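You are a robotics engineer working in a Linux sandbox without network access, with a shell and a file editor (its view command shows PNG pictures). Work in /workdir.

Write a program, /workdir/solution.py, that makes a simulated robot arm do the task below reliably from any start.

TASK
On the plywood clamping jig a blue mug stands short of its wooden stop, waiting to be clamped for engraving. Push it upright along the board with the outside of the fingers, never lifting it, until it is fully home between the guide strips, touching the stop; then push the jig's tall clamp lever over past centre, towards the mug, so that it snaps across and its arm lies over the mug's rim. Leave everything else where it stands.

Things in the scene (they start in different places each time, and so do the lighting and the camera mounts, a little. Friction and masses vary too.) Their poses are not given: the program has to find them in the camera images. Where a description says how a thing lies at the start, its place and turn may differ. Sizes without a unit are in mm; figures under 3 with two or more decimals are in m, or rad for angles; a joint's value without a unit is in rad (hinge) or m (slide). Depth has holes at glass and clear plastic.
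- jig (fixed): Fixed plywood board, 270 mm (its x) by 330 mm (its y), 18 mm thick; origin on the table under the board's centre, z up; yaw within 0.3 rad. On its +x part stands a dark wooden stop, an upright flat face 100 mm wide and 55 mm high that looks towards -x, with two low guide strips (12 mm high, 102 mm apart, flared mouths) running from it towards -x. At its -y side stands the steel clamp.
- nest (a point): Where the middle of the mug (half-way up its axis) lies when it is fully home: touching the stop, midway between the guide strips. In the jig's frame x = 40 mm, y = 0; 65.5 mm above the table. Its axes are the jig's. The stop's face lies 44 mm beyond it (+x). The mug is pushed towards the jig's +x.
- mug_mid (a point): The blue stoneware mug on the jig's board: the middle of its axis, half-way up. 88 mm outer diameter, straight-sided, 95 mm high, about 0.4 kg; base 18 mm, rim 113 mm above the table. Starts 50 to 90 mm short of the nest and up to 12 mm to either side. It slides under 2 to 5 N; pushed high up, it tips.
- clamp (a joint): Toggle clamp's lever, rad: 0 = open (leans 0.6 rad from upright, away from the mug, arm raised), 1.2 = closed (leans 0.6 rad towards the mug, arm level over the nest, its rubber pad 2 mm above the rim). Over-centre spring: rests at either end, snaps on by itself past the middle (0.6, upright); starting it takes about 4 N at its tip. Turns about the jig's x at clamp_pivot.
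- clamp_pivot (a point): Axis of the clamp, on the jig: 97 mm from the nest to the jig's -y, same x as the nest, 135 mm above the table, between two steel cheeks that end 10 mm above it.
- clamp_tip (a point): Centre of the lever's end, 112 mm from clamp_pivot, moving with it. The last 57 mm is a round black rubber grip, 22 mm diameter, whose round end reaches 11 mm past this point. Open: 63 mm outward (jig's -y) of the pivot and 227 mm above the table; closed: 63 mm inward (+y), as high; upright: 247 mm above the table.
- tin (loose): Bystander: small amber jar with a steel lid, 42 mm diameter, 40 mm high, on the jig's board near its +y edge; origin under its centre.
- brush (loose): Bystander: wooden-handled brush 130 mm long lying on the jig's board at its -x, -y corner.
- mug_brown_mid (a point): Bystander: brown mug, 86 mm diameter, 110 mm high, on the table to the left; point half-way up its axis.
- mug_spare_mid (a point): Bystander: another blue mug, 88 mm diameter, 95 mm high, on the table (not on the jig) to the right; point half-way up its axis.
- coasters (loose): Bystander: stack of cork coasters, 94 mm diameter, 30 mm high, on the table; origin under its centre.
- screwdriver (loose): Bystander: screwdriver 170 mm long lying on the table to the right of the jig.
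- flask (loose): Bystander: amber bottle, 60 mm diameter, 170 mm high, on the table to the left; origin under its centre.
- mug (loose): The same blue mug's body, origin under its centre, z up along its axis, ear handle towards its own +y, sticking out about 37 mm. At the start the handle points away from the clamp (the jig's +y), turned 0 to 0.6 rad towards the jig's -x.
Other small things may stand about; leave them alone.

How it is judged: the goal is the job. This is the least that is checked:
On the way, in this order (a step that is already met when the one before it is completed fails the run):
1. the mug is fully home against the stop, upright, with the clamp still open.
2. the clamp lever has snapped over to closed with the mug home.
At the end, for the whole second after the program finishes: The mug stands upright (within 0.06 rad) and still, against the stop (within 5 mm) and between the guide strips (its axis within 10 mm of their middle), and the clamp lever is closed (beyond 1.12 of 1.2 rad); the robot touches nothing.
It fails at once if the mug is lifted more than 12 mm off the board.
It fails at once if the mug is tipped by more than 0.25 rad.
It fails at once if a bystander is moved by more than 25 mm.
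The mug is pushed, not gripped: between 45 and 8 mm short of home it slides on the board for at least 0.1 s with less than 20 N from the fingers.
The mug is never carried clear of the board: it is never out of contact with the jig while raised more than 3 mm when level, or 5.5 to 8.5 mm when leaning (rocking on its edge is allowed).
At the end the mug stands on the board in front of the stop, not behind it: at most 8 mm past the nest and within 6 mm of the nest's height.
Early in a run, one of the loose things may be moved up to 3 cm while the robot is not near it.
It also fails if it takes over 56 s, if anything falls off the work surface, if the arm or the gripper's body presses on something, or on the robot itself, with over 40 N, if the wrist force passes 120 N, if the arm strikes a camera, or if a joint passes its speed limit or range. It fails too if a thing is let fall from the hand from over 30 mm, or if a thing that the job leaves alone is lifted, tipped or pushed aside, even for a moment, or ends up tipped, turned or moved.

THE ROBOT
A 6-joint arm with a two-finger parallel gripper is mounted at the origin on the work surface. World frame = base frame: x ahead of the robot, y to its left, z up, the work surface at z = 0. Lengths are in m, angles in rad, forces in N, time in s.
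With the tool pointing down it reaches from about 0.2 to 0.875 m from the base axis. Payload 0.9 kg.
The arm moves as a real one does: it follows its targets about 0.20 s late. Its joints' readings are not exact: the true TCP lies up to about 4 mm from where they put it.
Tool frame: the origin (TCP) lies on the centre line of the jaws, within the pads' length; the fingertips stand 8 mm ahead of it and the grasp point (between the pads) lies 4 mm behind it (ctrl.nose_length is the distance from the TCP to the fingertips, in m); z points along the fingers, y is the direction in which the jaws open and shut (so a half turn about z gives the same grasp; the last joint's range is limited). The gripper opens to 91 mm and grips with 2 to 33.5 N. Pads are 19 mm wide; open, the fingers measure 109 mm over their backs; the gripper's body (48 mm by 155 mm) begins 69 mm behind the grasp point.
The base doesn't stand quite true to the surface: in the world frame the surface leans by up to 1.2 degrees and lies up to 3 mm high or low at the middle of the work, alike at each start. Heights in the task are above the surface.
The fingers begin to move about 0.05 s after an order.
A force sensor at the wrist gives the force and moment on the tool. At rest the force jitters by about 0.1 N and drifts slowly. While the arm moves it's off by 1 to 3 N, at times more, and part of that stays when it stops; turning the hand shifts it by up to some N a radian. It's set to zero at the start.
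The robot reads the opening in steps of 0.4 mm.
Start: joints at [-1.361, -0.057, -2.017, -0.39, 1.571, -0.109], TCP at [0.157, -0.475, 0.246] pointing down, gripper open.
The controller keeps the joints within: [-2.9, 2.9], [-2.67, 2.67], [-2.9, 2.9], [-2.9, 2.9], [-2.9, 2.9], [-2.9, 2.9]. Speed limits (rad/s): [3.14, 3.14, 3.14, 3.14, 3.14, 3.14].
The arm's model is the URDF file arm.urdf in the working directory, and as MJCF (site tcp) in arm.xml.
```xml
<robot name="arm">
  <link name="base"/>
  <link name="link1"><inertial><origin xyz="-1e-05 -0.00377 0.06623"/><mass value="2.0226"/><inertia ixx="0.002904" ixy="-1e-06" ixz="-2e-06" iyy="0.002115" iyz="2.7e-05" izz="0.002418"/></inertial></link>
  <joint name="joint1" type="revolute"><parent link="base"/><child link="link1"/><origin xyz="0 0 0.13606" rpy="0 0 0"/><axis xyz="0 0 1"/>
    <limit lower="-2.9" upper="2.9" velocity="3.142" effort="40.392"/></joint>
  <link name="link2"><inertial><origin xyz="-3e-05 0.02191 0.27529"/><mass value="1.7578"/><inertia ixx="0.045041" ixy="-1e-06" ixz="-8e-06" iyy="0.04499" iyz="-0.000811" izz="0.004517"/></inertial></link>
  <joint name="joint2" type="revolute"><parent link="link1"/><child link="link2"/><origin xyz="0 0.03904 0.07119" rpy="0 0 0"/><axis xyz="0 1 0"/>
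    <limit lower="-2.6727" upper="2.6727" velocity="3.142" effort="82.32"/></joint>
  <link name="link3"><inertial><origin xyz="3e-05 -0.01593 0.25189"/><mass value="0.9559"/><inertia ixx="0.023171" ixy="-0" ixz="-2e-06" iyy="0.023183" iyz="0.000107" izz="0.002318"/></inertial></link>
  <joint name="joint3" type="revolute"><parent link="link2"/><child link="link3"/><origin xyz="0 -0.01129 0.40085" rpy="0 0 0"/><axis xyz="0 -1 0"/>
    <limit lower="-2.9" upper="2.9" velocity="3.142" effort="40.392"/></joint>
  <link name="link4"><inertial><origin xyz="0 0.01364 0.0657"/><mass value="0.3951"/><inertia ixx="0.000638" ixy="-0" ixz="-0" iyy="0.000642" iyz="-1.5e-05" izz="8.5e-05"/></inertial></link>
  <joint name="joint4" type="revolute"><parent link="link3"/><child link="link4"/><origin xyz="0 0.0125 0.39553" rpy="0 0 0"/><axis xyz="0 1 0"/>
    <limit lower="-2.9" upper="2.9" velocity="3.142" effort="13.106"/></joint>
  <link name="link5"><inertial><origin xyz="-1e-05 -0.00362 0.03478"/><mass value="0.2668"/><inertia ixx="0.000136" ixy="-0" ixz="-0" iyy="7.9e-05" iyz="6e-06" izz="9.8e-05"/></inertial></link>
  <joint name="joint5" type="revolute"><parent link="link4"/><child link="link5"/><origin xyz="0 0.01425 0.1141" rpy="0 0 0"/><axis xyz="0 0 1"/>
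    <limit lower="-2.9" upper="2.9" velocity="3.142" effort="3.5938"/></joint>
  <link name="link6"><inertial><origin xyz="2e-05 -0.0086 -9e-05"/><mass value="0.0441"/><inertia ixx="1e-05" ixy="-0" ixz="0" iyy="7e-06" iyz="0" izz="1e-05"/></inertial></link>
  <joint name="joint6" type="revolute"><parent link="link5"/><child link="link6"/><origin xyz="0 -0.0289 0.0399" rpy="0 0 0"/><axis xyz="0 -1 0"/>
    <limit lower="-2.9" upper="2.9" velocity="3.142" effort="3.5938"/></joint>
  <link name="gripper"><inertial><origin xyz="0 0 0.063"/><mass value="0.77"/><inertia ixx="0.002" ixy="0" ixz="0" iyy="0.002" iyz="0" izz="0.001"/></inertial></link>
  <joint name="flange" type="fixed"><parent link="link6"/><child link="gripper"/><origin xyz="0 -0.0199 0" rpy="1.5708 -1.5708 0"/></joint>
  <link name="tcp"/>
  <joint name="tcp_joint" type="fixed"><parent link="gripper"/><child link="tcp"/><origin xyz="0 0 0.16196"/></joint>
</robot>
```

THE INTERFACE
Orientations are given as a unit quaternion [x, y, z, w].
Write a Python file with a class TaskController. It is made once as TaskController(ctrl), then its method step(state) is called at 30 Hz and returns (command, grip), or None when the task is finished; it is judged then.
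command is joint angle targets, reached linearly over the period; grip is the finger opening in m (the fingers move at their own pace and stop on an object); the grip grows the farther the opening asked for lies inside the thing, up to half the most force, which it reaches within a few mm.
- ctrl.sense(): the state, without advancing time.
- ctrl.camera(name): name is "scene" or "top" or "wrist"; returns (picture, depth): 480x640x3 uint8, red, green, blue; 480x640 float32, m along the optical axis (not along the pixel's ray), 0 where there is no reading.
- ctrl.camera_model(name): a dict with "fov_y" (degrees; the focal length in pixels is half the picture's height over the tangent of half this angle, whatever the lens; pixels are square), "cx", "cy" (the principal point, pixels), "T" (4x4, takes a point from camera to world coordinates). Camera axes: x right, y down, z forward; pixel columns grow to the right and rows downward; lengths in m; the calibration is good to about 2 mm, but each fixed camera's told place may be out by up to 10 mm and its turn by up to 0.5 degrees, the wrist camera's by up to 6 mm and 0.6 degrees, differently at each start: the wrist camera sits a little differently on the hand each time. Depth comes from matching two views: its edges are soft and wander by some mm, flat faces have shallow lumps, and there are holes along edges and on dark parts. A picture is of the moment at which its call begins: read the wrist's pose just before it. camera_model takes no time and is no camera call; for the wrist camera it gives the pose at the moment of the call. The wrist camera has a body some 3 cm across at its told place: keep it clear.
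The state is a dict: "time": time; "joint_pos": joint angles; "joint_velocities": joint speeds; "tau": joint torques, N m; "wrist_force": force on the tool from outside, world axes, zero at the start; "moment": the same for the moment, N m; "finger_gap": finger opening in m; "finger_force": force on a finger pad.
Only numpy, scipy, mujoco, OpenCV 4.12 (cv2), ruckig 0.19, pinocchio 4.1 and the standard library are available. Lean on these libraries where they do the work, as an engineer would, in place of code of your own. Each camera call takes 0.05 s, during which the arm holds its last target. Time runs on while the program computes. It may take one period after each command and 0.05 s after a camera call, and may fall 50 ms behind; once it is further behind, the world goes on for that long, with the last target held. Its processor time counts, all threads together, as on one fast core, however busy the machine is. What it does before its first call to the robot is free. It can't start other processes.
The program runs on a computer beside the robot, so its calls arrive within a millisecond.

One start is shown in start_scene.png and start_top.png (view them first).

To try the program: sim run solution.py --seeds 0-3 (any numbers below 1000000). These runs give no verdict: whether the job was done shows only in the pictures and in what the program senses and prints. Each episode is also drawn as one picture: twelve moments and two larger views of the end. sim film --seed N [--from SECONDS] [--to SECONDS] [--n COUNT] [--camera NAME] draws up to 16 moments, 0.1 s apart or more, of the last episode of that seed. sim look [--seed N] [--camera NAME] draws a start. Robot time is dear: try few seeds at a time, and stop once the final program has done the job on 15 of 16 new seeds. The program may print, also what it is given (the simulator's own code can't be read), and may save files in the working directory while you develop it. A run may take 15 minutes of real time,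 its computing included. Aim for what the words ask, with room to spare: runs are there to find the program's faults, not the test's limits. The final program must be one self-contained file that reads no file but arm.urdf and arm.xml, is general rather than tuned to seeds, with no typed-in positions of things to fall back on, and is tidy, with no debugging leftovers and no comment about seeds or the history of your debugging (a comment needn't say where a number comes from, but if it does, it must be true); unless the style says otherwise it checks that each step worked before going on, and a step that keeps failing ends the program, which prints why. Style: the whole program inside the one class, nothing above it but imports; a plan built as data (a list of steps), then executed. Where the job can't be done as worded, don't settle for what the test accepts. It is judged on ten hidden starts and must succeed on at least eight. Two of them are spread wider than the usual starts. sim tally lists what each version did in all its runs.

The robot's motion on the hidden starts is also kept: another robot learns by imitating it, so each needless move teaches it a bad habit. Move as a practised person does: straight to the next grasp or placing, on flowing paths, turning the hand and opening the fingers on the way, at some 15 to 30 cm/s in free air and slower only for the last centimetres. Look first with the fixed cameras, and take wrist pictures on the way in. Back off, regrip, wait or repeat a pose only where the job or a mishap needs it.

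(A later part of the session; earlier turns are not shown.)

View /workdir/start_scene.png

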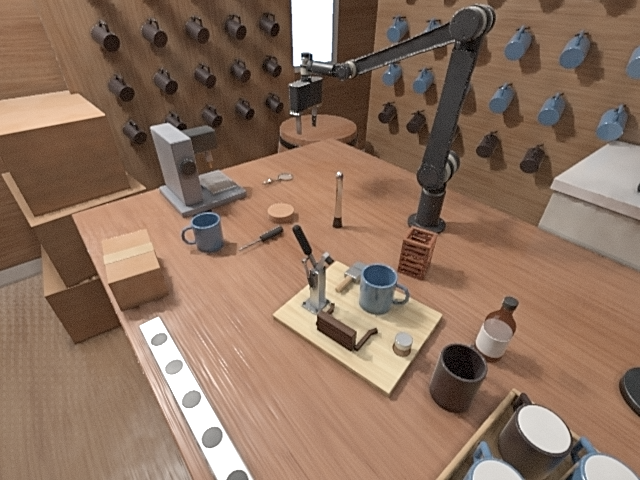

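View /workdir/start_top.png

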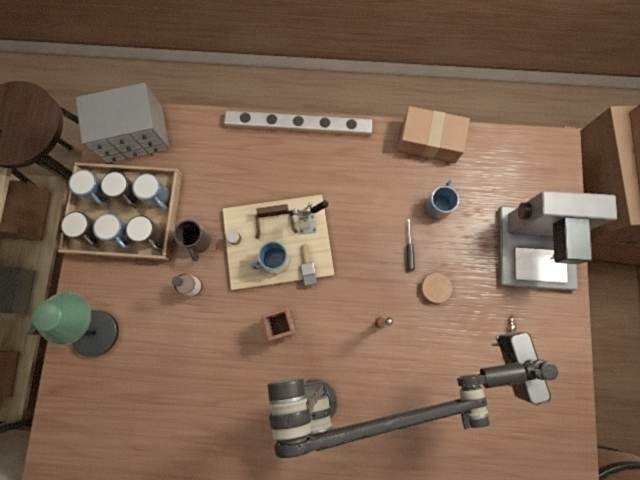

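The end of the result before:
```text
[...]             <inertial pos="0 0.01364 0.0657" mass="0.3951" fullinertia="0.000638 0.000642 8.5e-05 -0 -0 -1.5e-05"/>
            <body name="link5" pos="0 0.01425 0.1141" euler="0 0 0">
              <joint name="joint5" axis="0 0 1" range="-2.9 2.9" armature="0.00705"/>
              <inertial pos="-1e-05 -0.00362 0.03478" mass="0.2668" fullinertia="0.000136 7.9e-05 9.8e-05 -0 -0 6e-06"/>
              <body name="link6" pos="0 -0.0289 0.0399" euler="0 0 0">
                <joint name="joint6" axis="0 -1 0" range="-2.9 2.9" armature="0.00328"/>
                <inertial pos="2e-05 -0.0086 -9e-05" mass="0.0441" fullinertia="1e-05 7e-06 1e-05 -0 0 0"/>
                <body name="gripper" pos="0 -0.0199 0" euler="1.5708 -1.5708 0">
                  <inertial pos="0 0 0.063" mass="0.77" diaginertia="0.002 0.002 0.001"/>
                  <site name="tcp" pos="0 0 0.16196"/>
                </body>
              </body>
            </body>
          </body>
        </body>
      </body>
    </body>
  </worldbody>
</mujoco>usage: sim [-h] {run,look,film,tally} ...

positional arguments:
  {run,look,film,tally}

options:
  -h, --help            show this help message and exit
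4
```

```bash
cd /workdir; sim run --help; sim look --help; sim film --help; mkdir -p dev; cat > dev/grab.py <<'E'
import numpy as np, pickle, time, os
class TaskController:
    def __init__(s, ctrl):
        s.c=ctrl
        print([a for a in dir(ctrl) if not a.startswith('_')], ctrl.nose_length)
    def step(s, st):
        d={'state':st}
        for n in ('scene','top','wrist'):
            m=s.c.camera_model(n); im,de=s.c.camera(n); d[n]=(im,de,m)
            print(n,m)
        print(st)
        i=len([f for f in os.listdir('/workdir/dev') if f.startswith('g_')])
        pickle.dump(d,open(f'/workdir/dev/g_{time.time():.3f}.pkl','wb'))
        return None
E
sim run dev/grab.py --seeds 0-1; ls dev pics
```

```text
usage: sim run [-h] [--seeds SEEDS] [--film] program

positional arguments:
  program

options:
  -h, --help     show this help message and exit
  --seeds SEEDS
  --film
usage: sim look [-h] [--seed SEED] [--camera CAMERA]

options:
  -h, --help       show this help message and exit
  --seed SEED
  --camera CAMERA
usage: sim film [-h] [--seed SEED] [--from START] [--to STOP] [--n N]
                [--camera CAMERA]

options:
  -h, --help       show this help message and exit
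  --seed SEED
  --from START
  --to STOP
  --n N
  --camera CAMERA
seed 0: ran (1.45 s)
  peaks (forces smoothed over 0.04 s; joint_speed as a share of its limit): {'wrist_N': 0.13, 'joint_speed': 0.0}
  printed:
    ['Unreachable', 'camera', 'camera_model', 'nose_length', 'sense'] 0.008
    scene {'fov_y': 68.73890890282223, 'cx': 316.34845058943336, 'cy': 239.14375262501602, 'T': array([[-0.7589087 ,  0.39502853, -0.51769686,  0.95289137],
           [ 0.65115825,  0.4690177 , -0.5966702 ,  0.54222314],
           [ 0.00710724, -0.78992079, -0.6131677 ,  0.71124059],
           [ 0.        ,  0.        ,  0.        ,  1.        ]])}
    top {'fov_y': 56.29153282233573, 'cx': 323.2774662927713, 'cy': 240.8188319259548, 'T': array([[ 1.75369236e-02, -9.73595687e-01,  2.27604691e-01,
             1.86365208e-01],
           [-9.99846077e-01, -1.71966097e-02,  3.47830804e-03,
            -1.17162944e-02],
           [ 5.27563324e-04, -2.27630656e-01, -9.73747404e-01,
             1.42245376e+00],
           [ 0.00000000e+00,  0.00000000e+00,  0.00000000e+00,
             1.00000000e+00]])}
    wrist {'fov_y': 48.99894208043051, 'cx': 320.22951957317196, 'cy': 237.20481923196013, 'T': array([[-0.94914359, -0.30263159, -0.08683647,  0.16484606],
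           [-0.31483625,  0.91043148,  0.26831448, -0.54955722],
           [-0.00214178,  0.28200823, -0.95940959,  0.38397716],
           [ 0.        ,  0.        ,  0.        ,  1.        ]])}
    {'time': 0.0, 'joint_pos': array([-1.35990254, -0.05489799, -2.01997425, -0.38683011,  1.57298918,
           -0.10945999]), 'joint_velocities': array([ 0.00062348, -0.00016924, -0.00114032, -0.00018393, -0.00042954,
            0.00014688]), 'tau': array([-5.59397080e-02, -8.33481133e+00,  9.39690379e+00, -1.98157356e+00,
           -7.40144552e-03,  4.20641511e-03]), 'wrist_force': array([0., 0., 0.]), 'moment': array([-9.07870746e-05, -1.27740314e-03,  7.72714446e-04]), 'finger_force': 0.0, 'finger_gap': 0.09125599999999999}
seed 1: ran (1.45 s)
  peaks (forces smoothed over 0.04 s; joint_speed as a share of its limit): {'wrist_N': 0.13, 'joint_speed': 0.0}
  printed:
    ['Unreachable', 'camera', 'camera_model', 'nose_length', 'sense'] 0.008
    scene {'fov_y': 68.73890890282223, 'cx': 316.34845058943336, 'cy': 239.14375262501602, 'T': array([[-0.78706126,  0.39792574, -0.47137   ,  0.93879579],
           [ 0.61653611,  0.48210948, -0.62245776,  0.56414991],
           [-0.02044002, -0.78052902, -0.62478528,  0.7078184 ],
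           [ 0.        ,  0.        ,  0.        ,  1.        ]])}
    top {'fov_y': 56.29153282233573, 'cx': 323.2774662927713, 'cy': 240.8188319259548, 'T': array([[-0.0950258 , -0.96760085,  0.23392029,  0.180922  ],
           [-0.99544666,  0.09412956, -0.01501912,  0.01053398],
           [-0.0074863 , -0.23428238, -0.97213977,  1.40119529],
           [ 0.        ,  0.        ,  0.        ,  1.        ]])}
    wrist {'fov_y': 48.99894208043051, 'cx': 320.22951957317196, 'cy': 237.20481923196013, 'T': array([[-0.94914359, -0.30263159, -0.08683647,  0.16485236],
           [-0.31483625,  0.91043148,  0.26831448, -0.54955591],
           [-0.00214178,  0.28200823, -0.95940959,  0.38397943],
           [ 0.        ,  0.        ,  0.        ,  1.        ]])}
    {'time': 0.0, 'joint_pos': array([-1.35987761, -0.05487514, -2.02000902, -0.38685492,  1.57299622,
           -0.10939404]), 'joint_velocities': array([ 6.96520832e-05,  2.21169721e-04, -1.02219690e-03,  1.16055593e-04,
            1.11158812e-03,  8.45684211e-04]), 'tau': array([-5.36521033e-02, -8.34864447e+00,  9.40212490e+00, -1.98000694e+00,
            4.25567882e-03,  9.81042094e-03]), 'wrist_force': array([0., 0., 0.]), 'moment': array([0.01480583, 0.00986998, 0.005579  ]), 'finger_force': 0.0, 'finger_gap': 0.09125599999999999}
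2 run
dev:
g_1799213996.946.pkl
g_1799213997.105.pkl
grab.py

pics:
```

```bash
cd /workdir; sed -i '/print/d' dev/grab.py; sim run dev/grab.py --seeds 2-11 | tail -3; cat > dev/v.py <<'E'
import pickle,glob,cv2,numpy as np
fs=sorted(glob.glob('/workdir/dev/g_*.pkl'))
D=[pickle.load(open(f,'rb')) for f in fs]
for n in ('top','scene'):
    ims=[d[n][0][...,::-1] for d in D]
    cv2.imwrite(f'/workdir/dev/{n}.png',np.vstack([np.hstack(ims[i:i+3]) for i in range(0,12,3)]))
d=D[0]
rows=[]
for n in ('top','scene','wrist'):
    im,de,m=d[n]
    v=de[de>0]; lo,hi=np.percentile(v,[1,80])
    c=cv2.applyColorMap(np.clip((de-lo)/(hi-lo)*255,0,255).astype('u1'),cv2.COLORMAP_TURBO); c[de==0]=0
    rows.append(np.hstack([im[...,::-1],c]))
cv2.imwrite('/workdir/dev/d.png',np.vstack(rows))
E
python3 dev/v.py; python3 -c "import matplotlib"
```

View /workdir/dev/top.png

View /workdir/dev/scene.png

View /workdir/dev/d.png

```text
seed 11: ran (1.45 s)
  peaks (forces smoothed over 0.04 s; joint_speed as a share of its limit): {'wrist_N': 0.13, 'joint_speed': 0.0}
10 run
Traceback (most recent call last):
  File "<string>", line 1, in <module>
    import matplotlib
ModuleNotFoundError: No module named 'matplotlib'
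```

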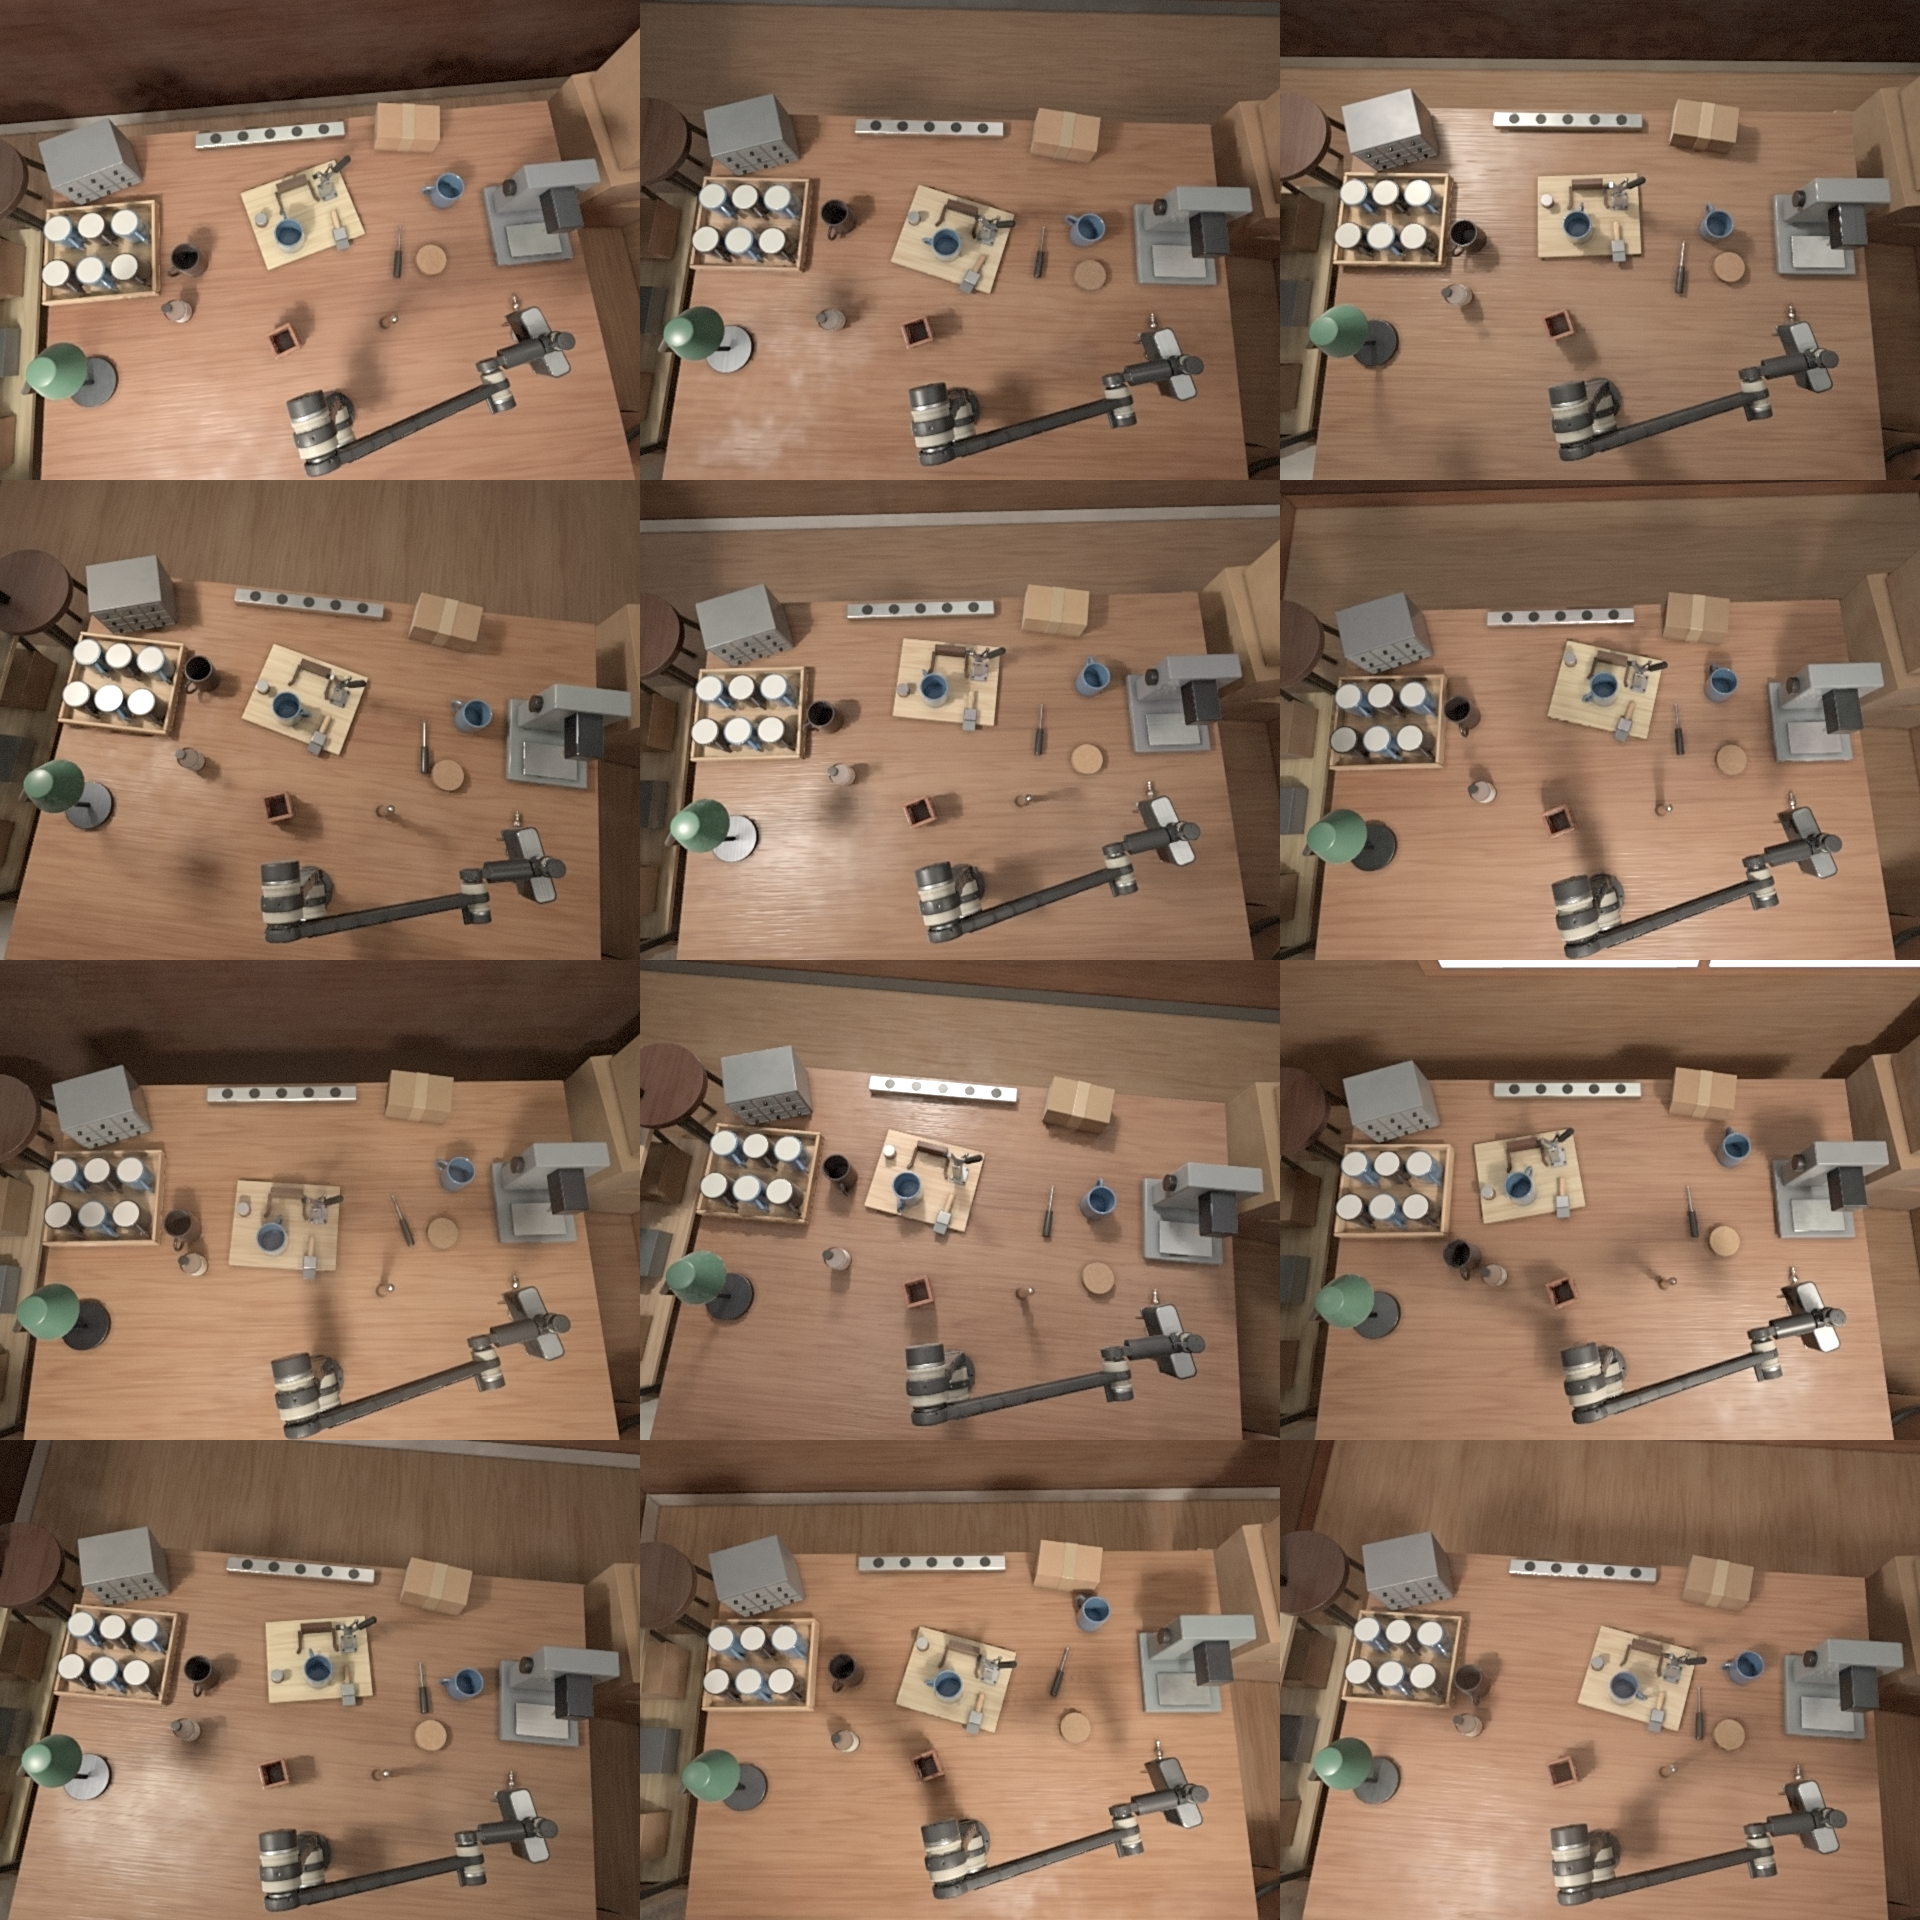

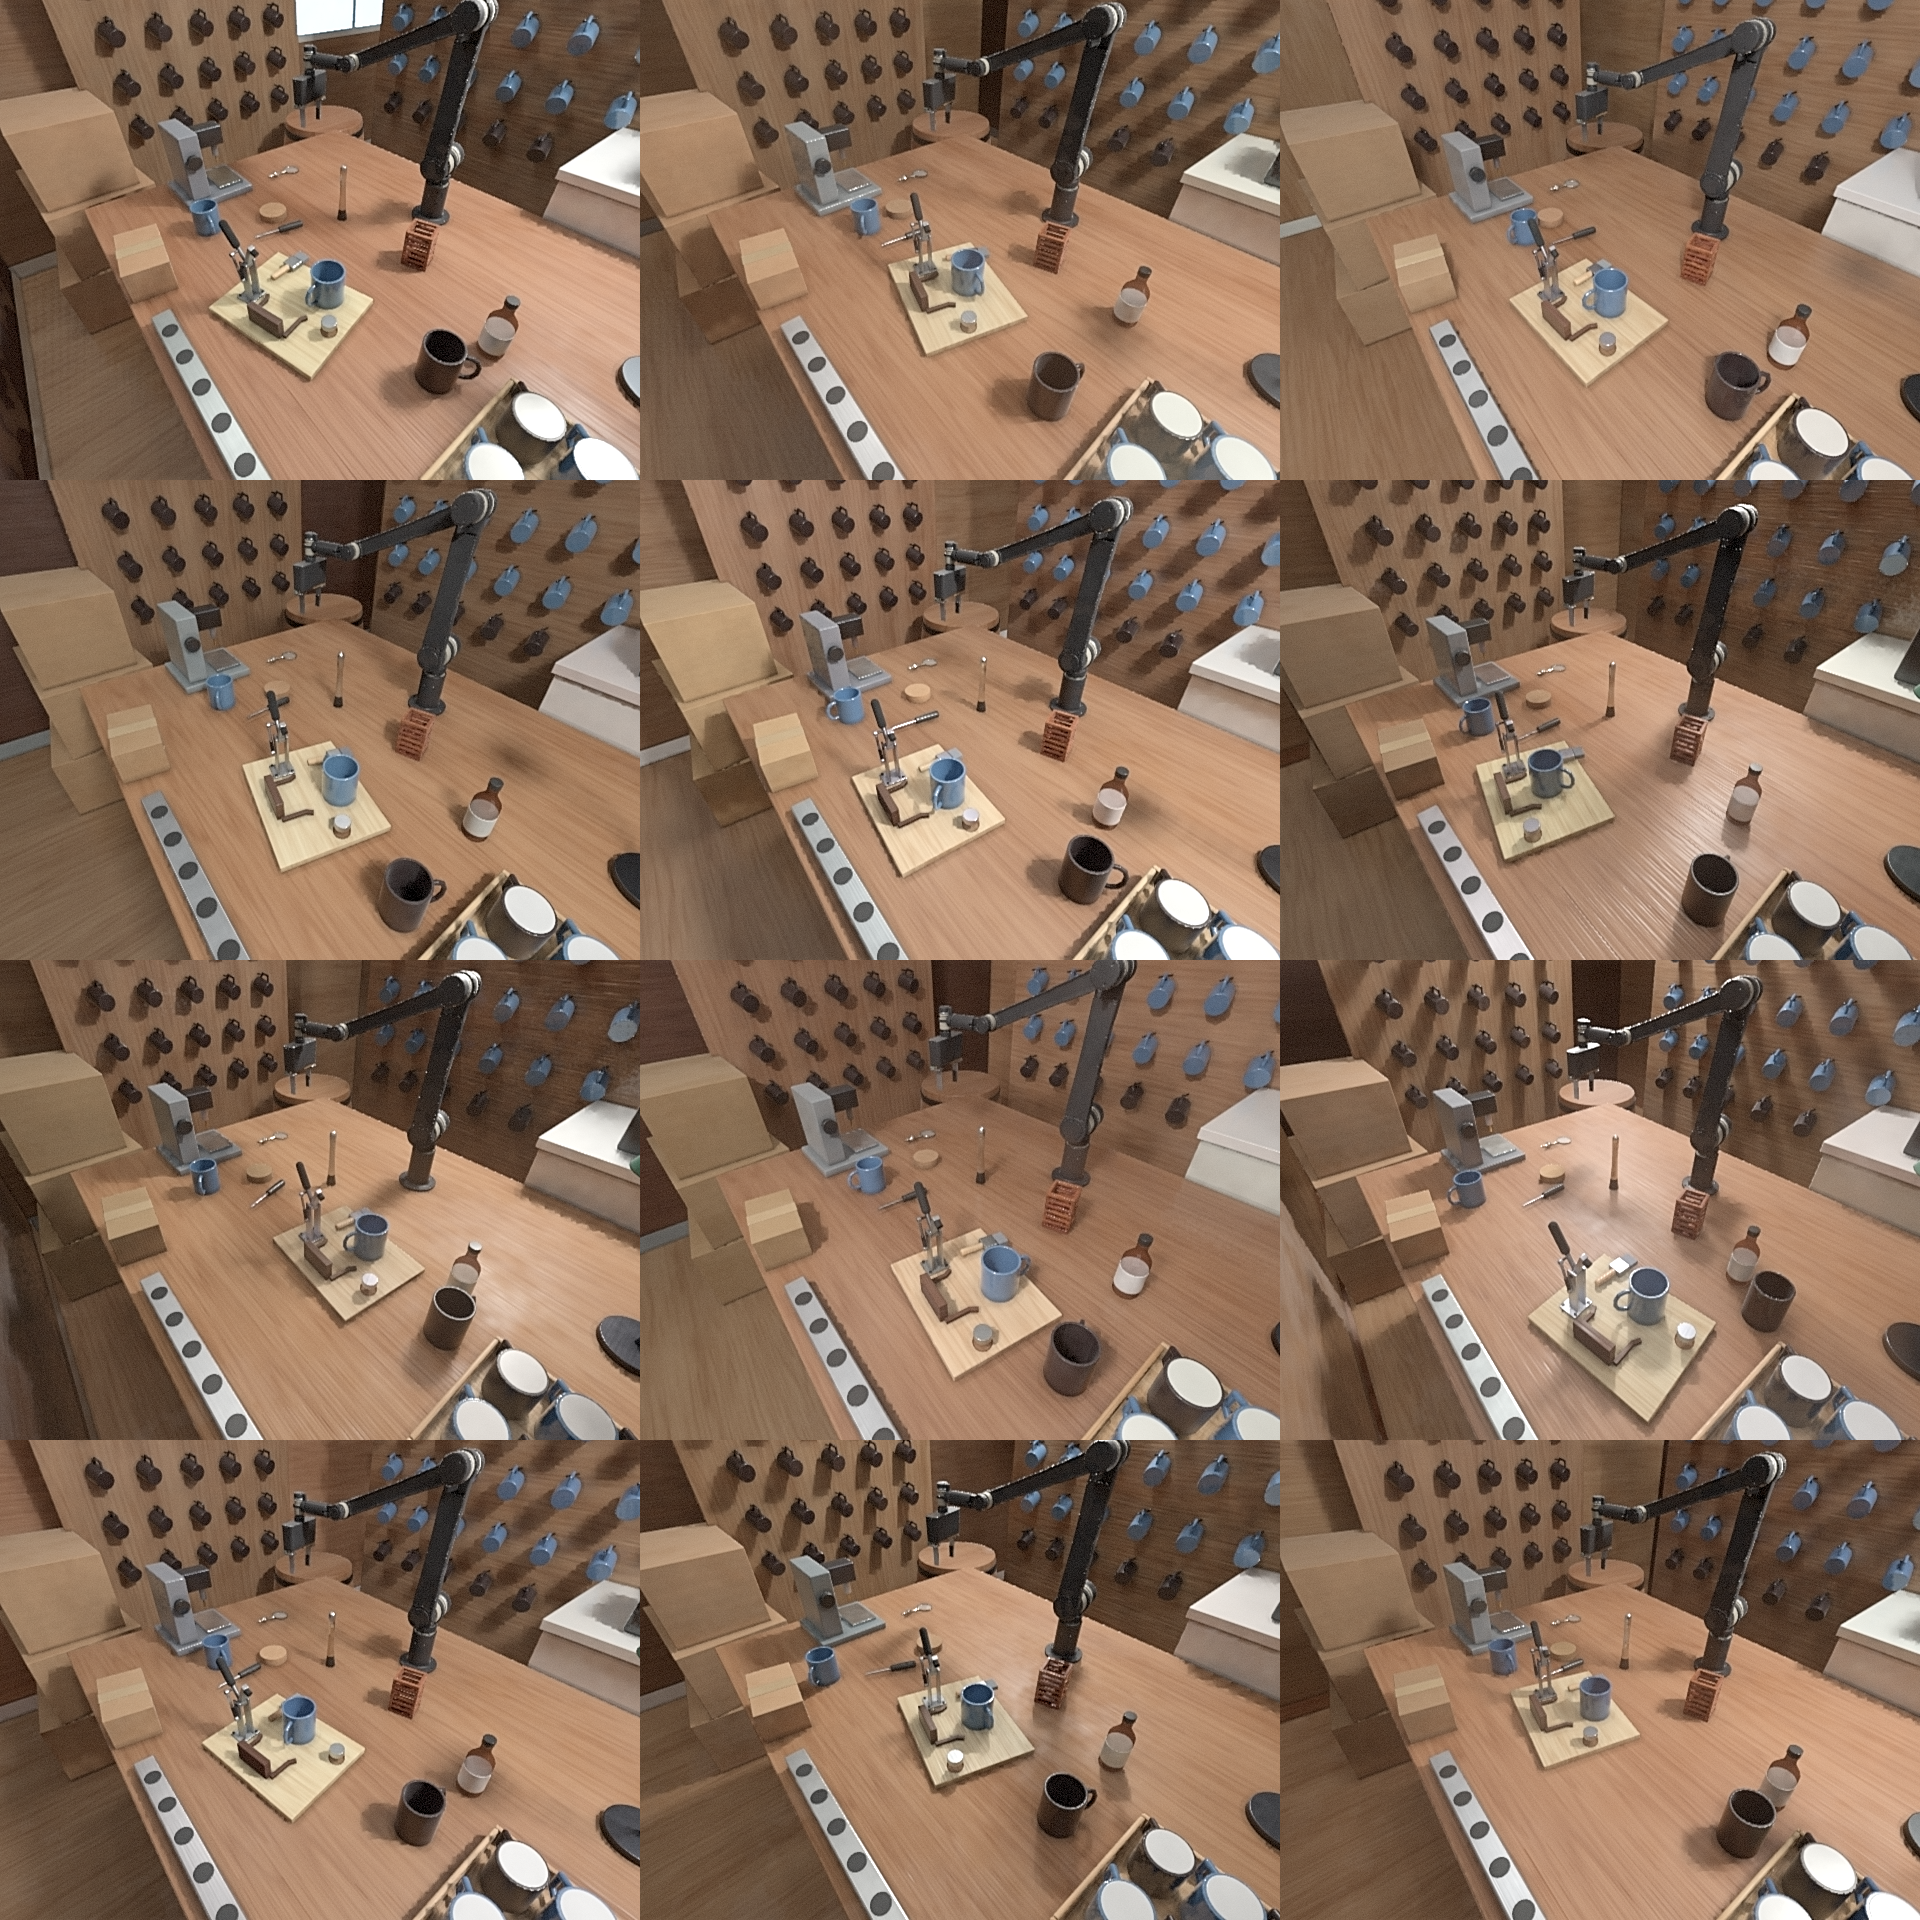

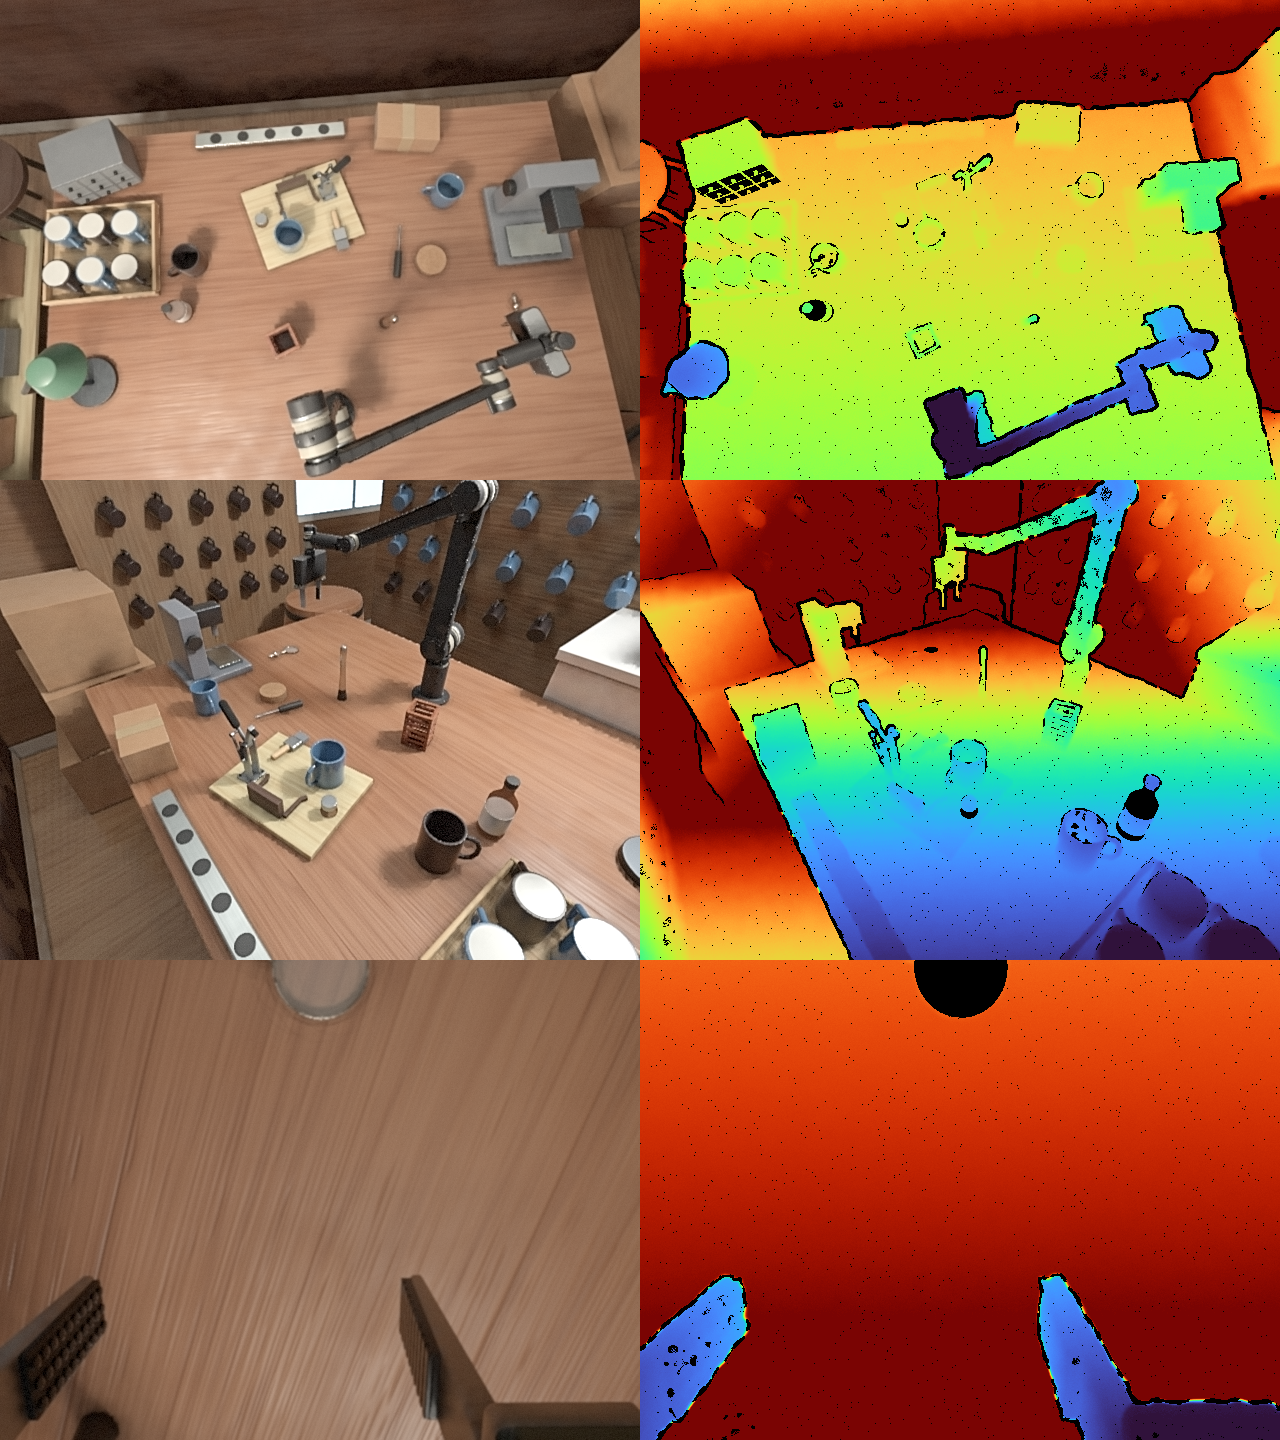

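```bash
cd /workdir; cat > dev/v2.py <<'E'
import pickle,glob,cv2,numpy as np
fs=sorted(glob.glob('/workdir/dev/g_*.pkl'))
D=[pickle.load(open(f,'rb')) for f in fs]
def cloud(im,de,m):
    f=240/np.tan(np.radians(m['fov_y'])/2)
    v,u=np.mgrid[:480,:640]
    P=np.stack([(u-m['cx'])/f*de,(v-m['cy'])/f*de,de],-1)
    return P@m['T'][:3,:3].T+m['T'][:3,3]
def proj(p,m):
    f=240/np.tan(np.radians(m['fov_y'])/2)
    q=(p-m['T'][:3,3])@m['T'][:3,:3]
    return q[...,0]/q[...,2]*f+m['cx'],q[...,1]/q[...,2]*f+m['cy']
if __name__=='__main__':
  for n in('top','scene'):
    ims=[]
    for d in D:
        im,de,m=d[n]
        u,v=proj(np.array([.53,0.05,.05]),m)
        w=100 if n=='top' else 125
        c=im[int(v)-w:int(v)+w,int(u)-w:int(u)+w,::-1]
        ims.append(cv2.resize(c,(500,500),interpolation=cv2.INTER_CUBIC))
    cv2.imwrite(f'/workdir/dev/{n}.png',np.vstack([np.hstack(ims[i:i+4]) for i in range(0,12,4)]))
E
python3 dev/v2.py
```

View /workdir/dev/top.png

View /workdir/dev/scene.png

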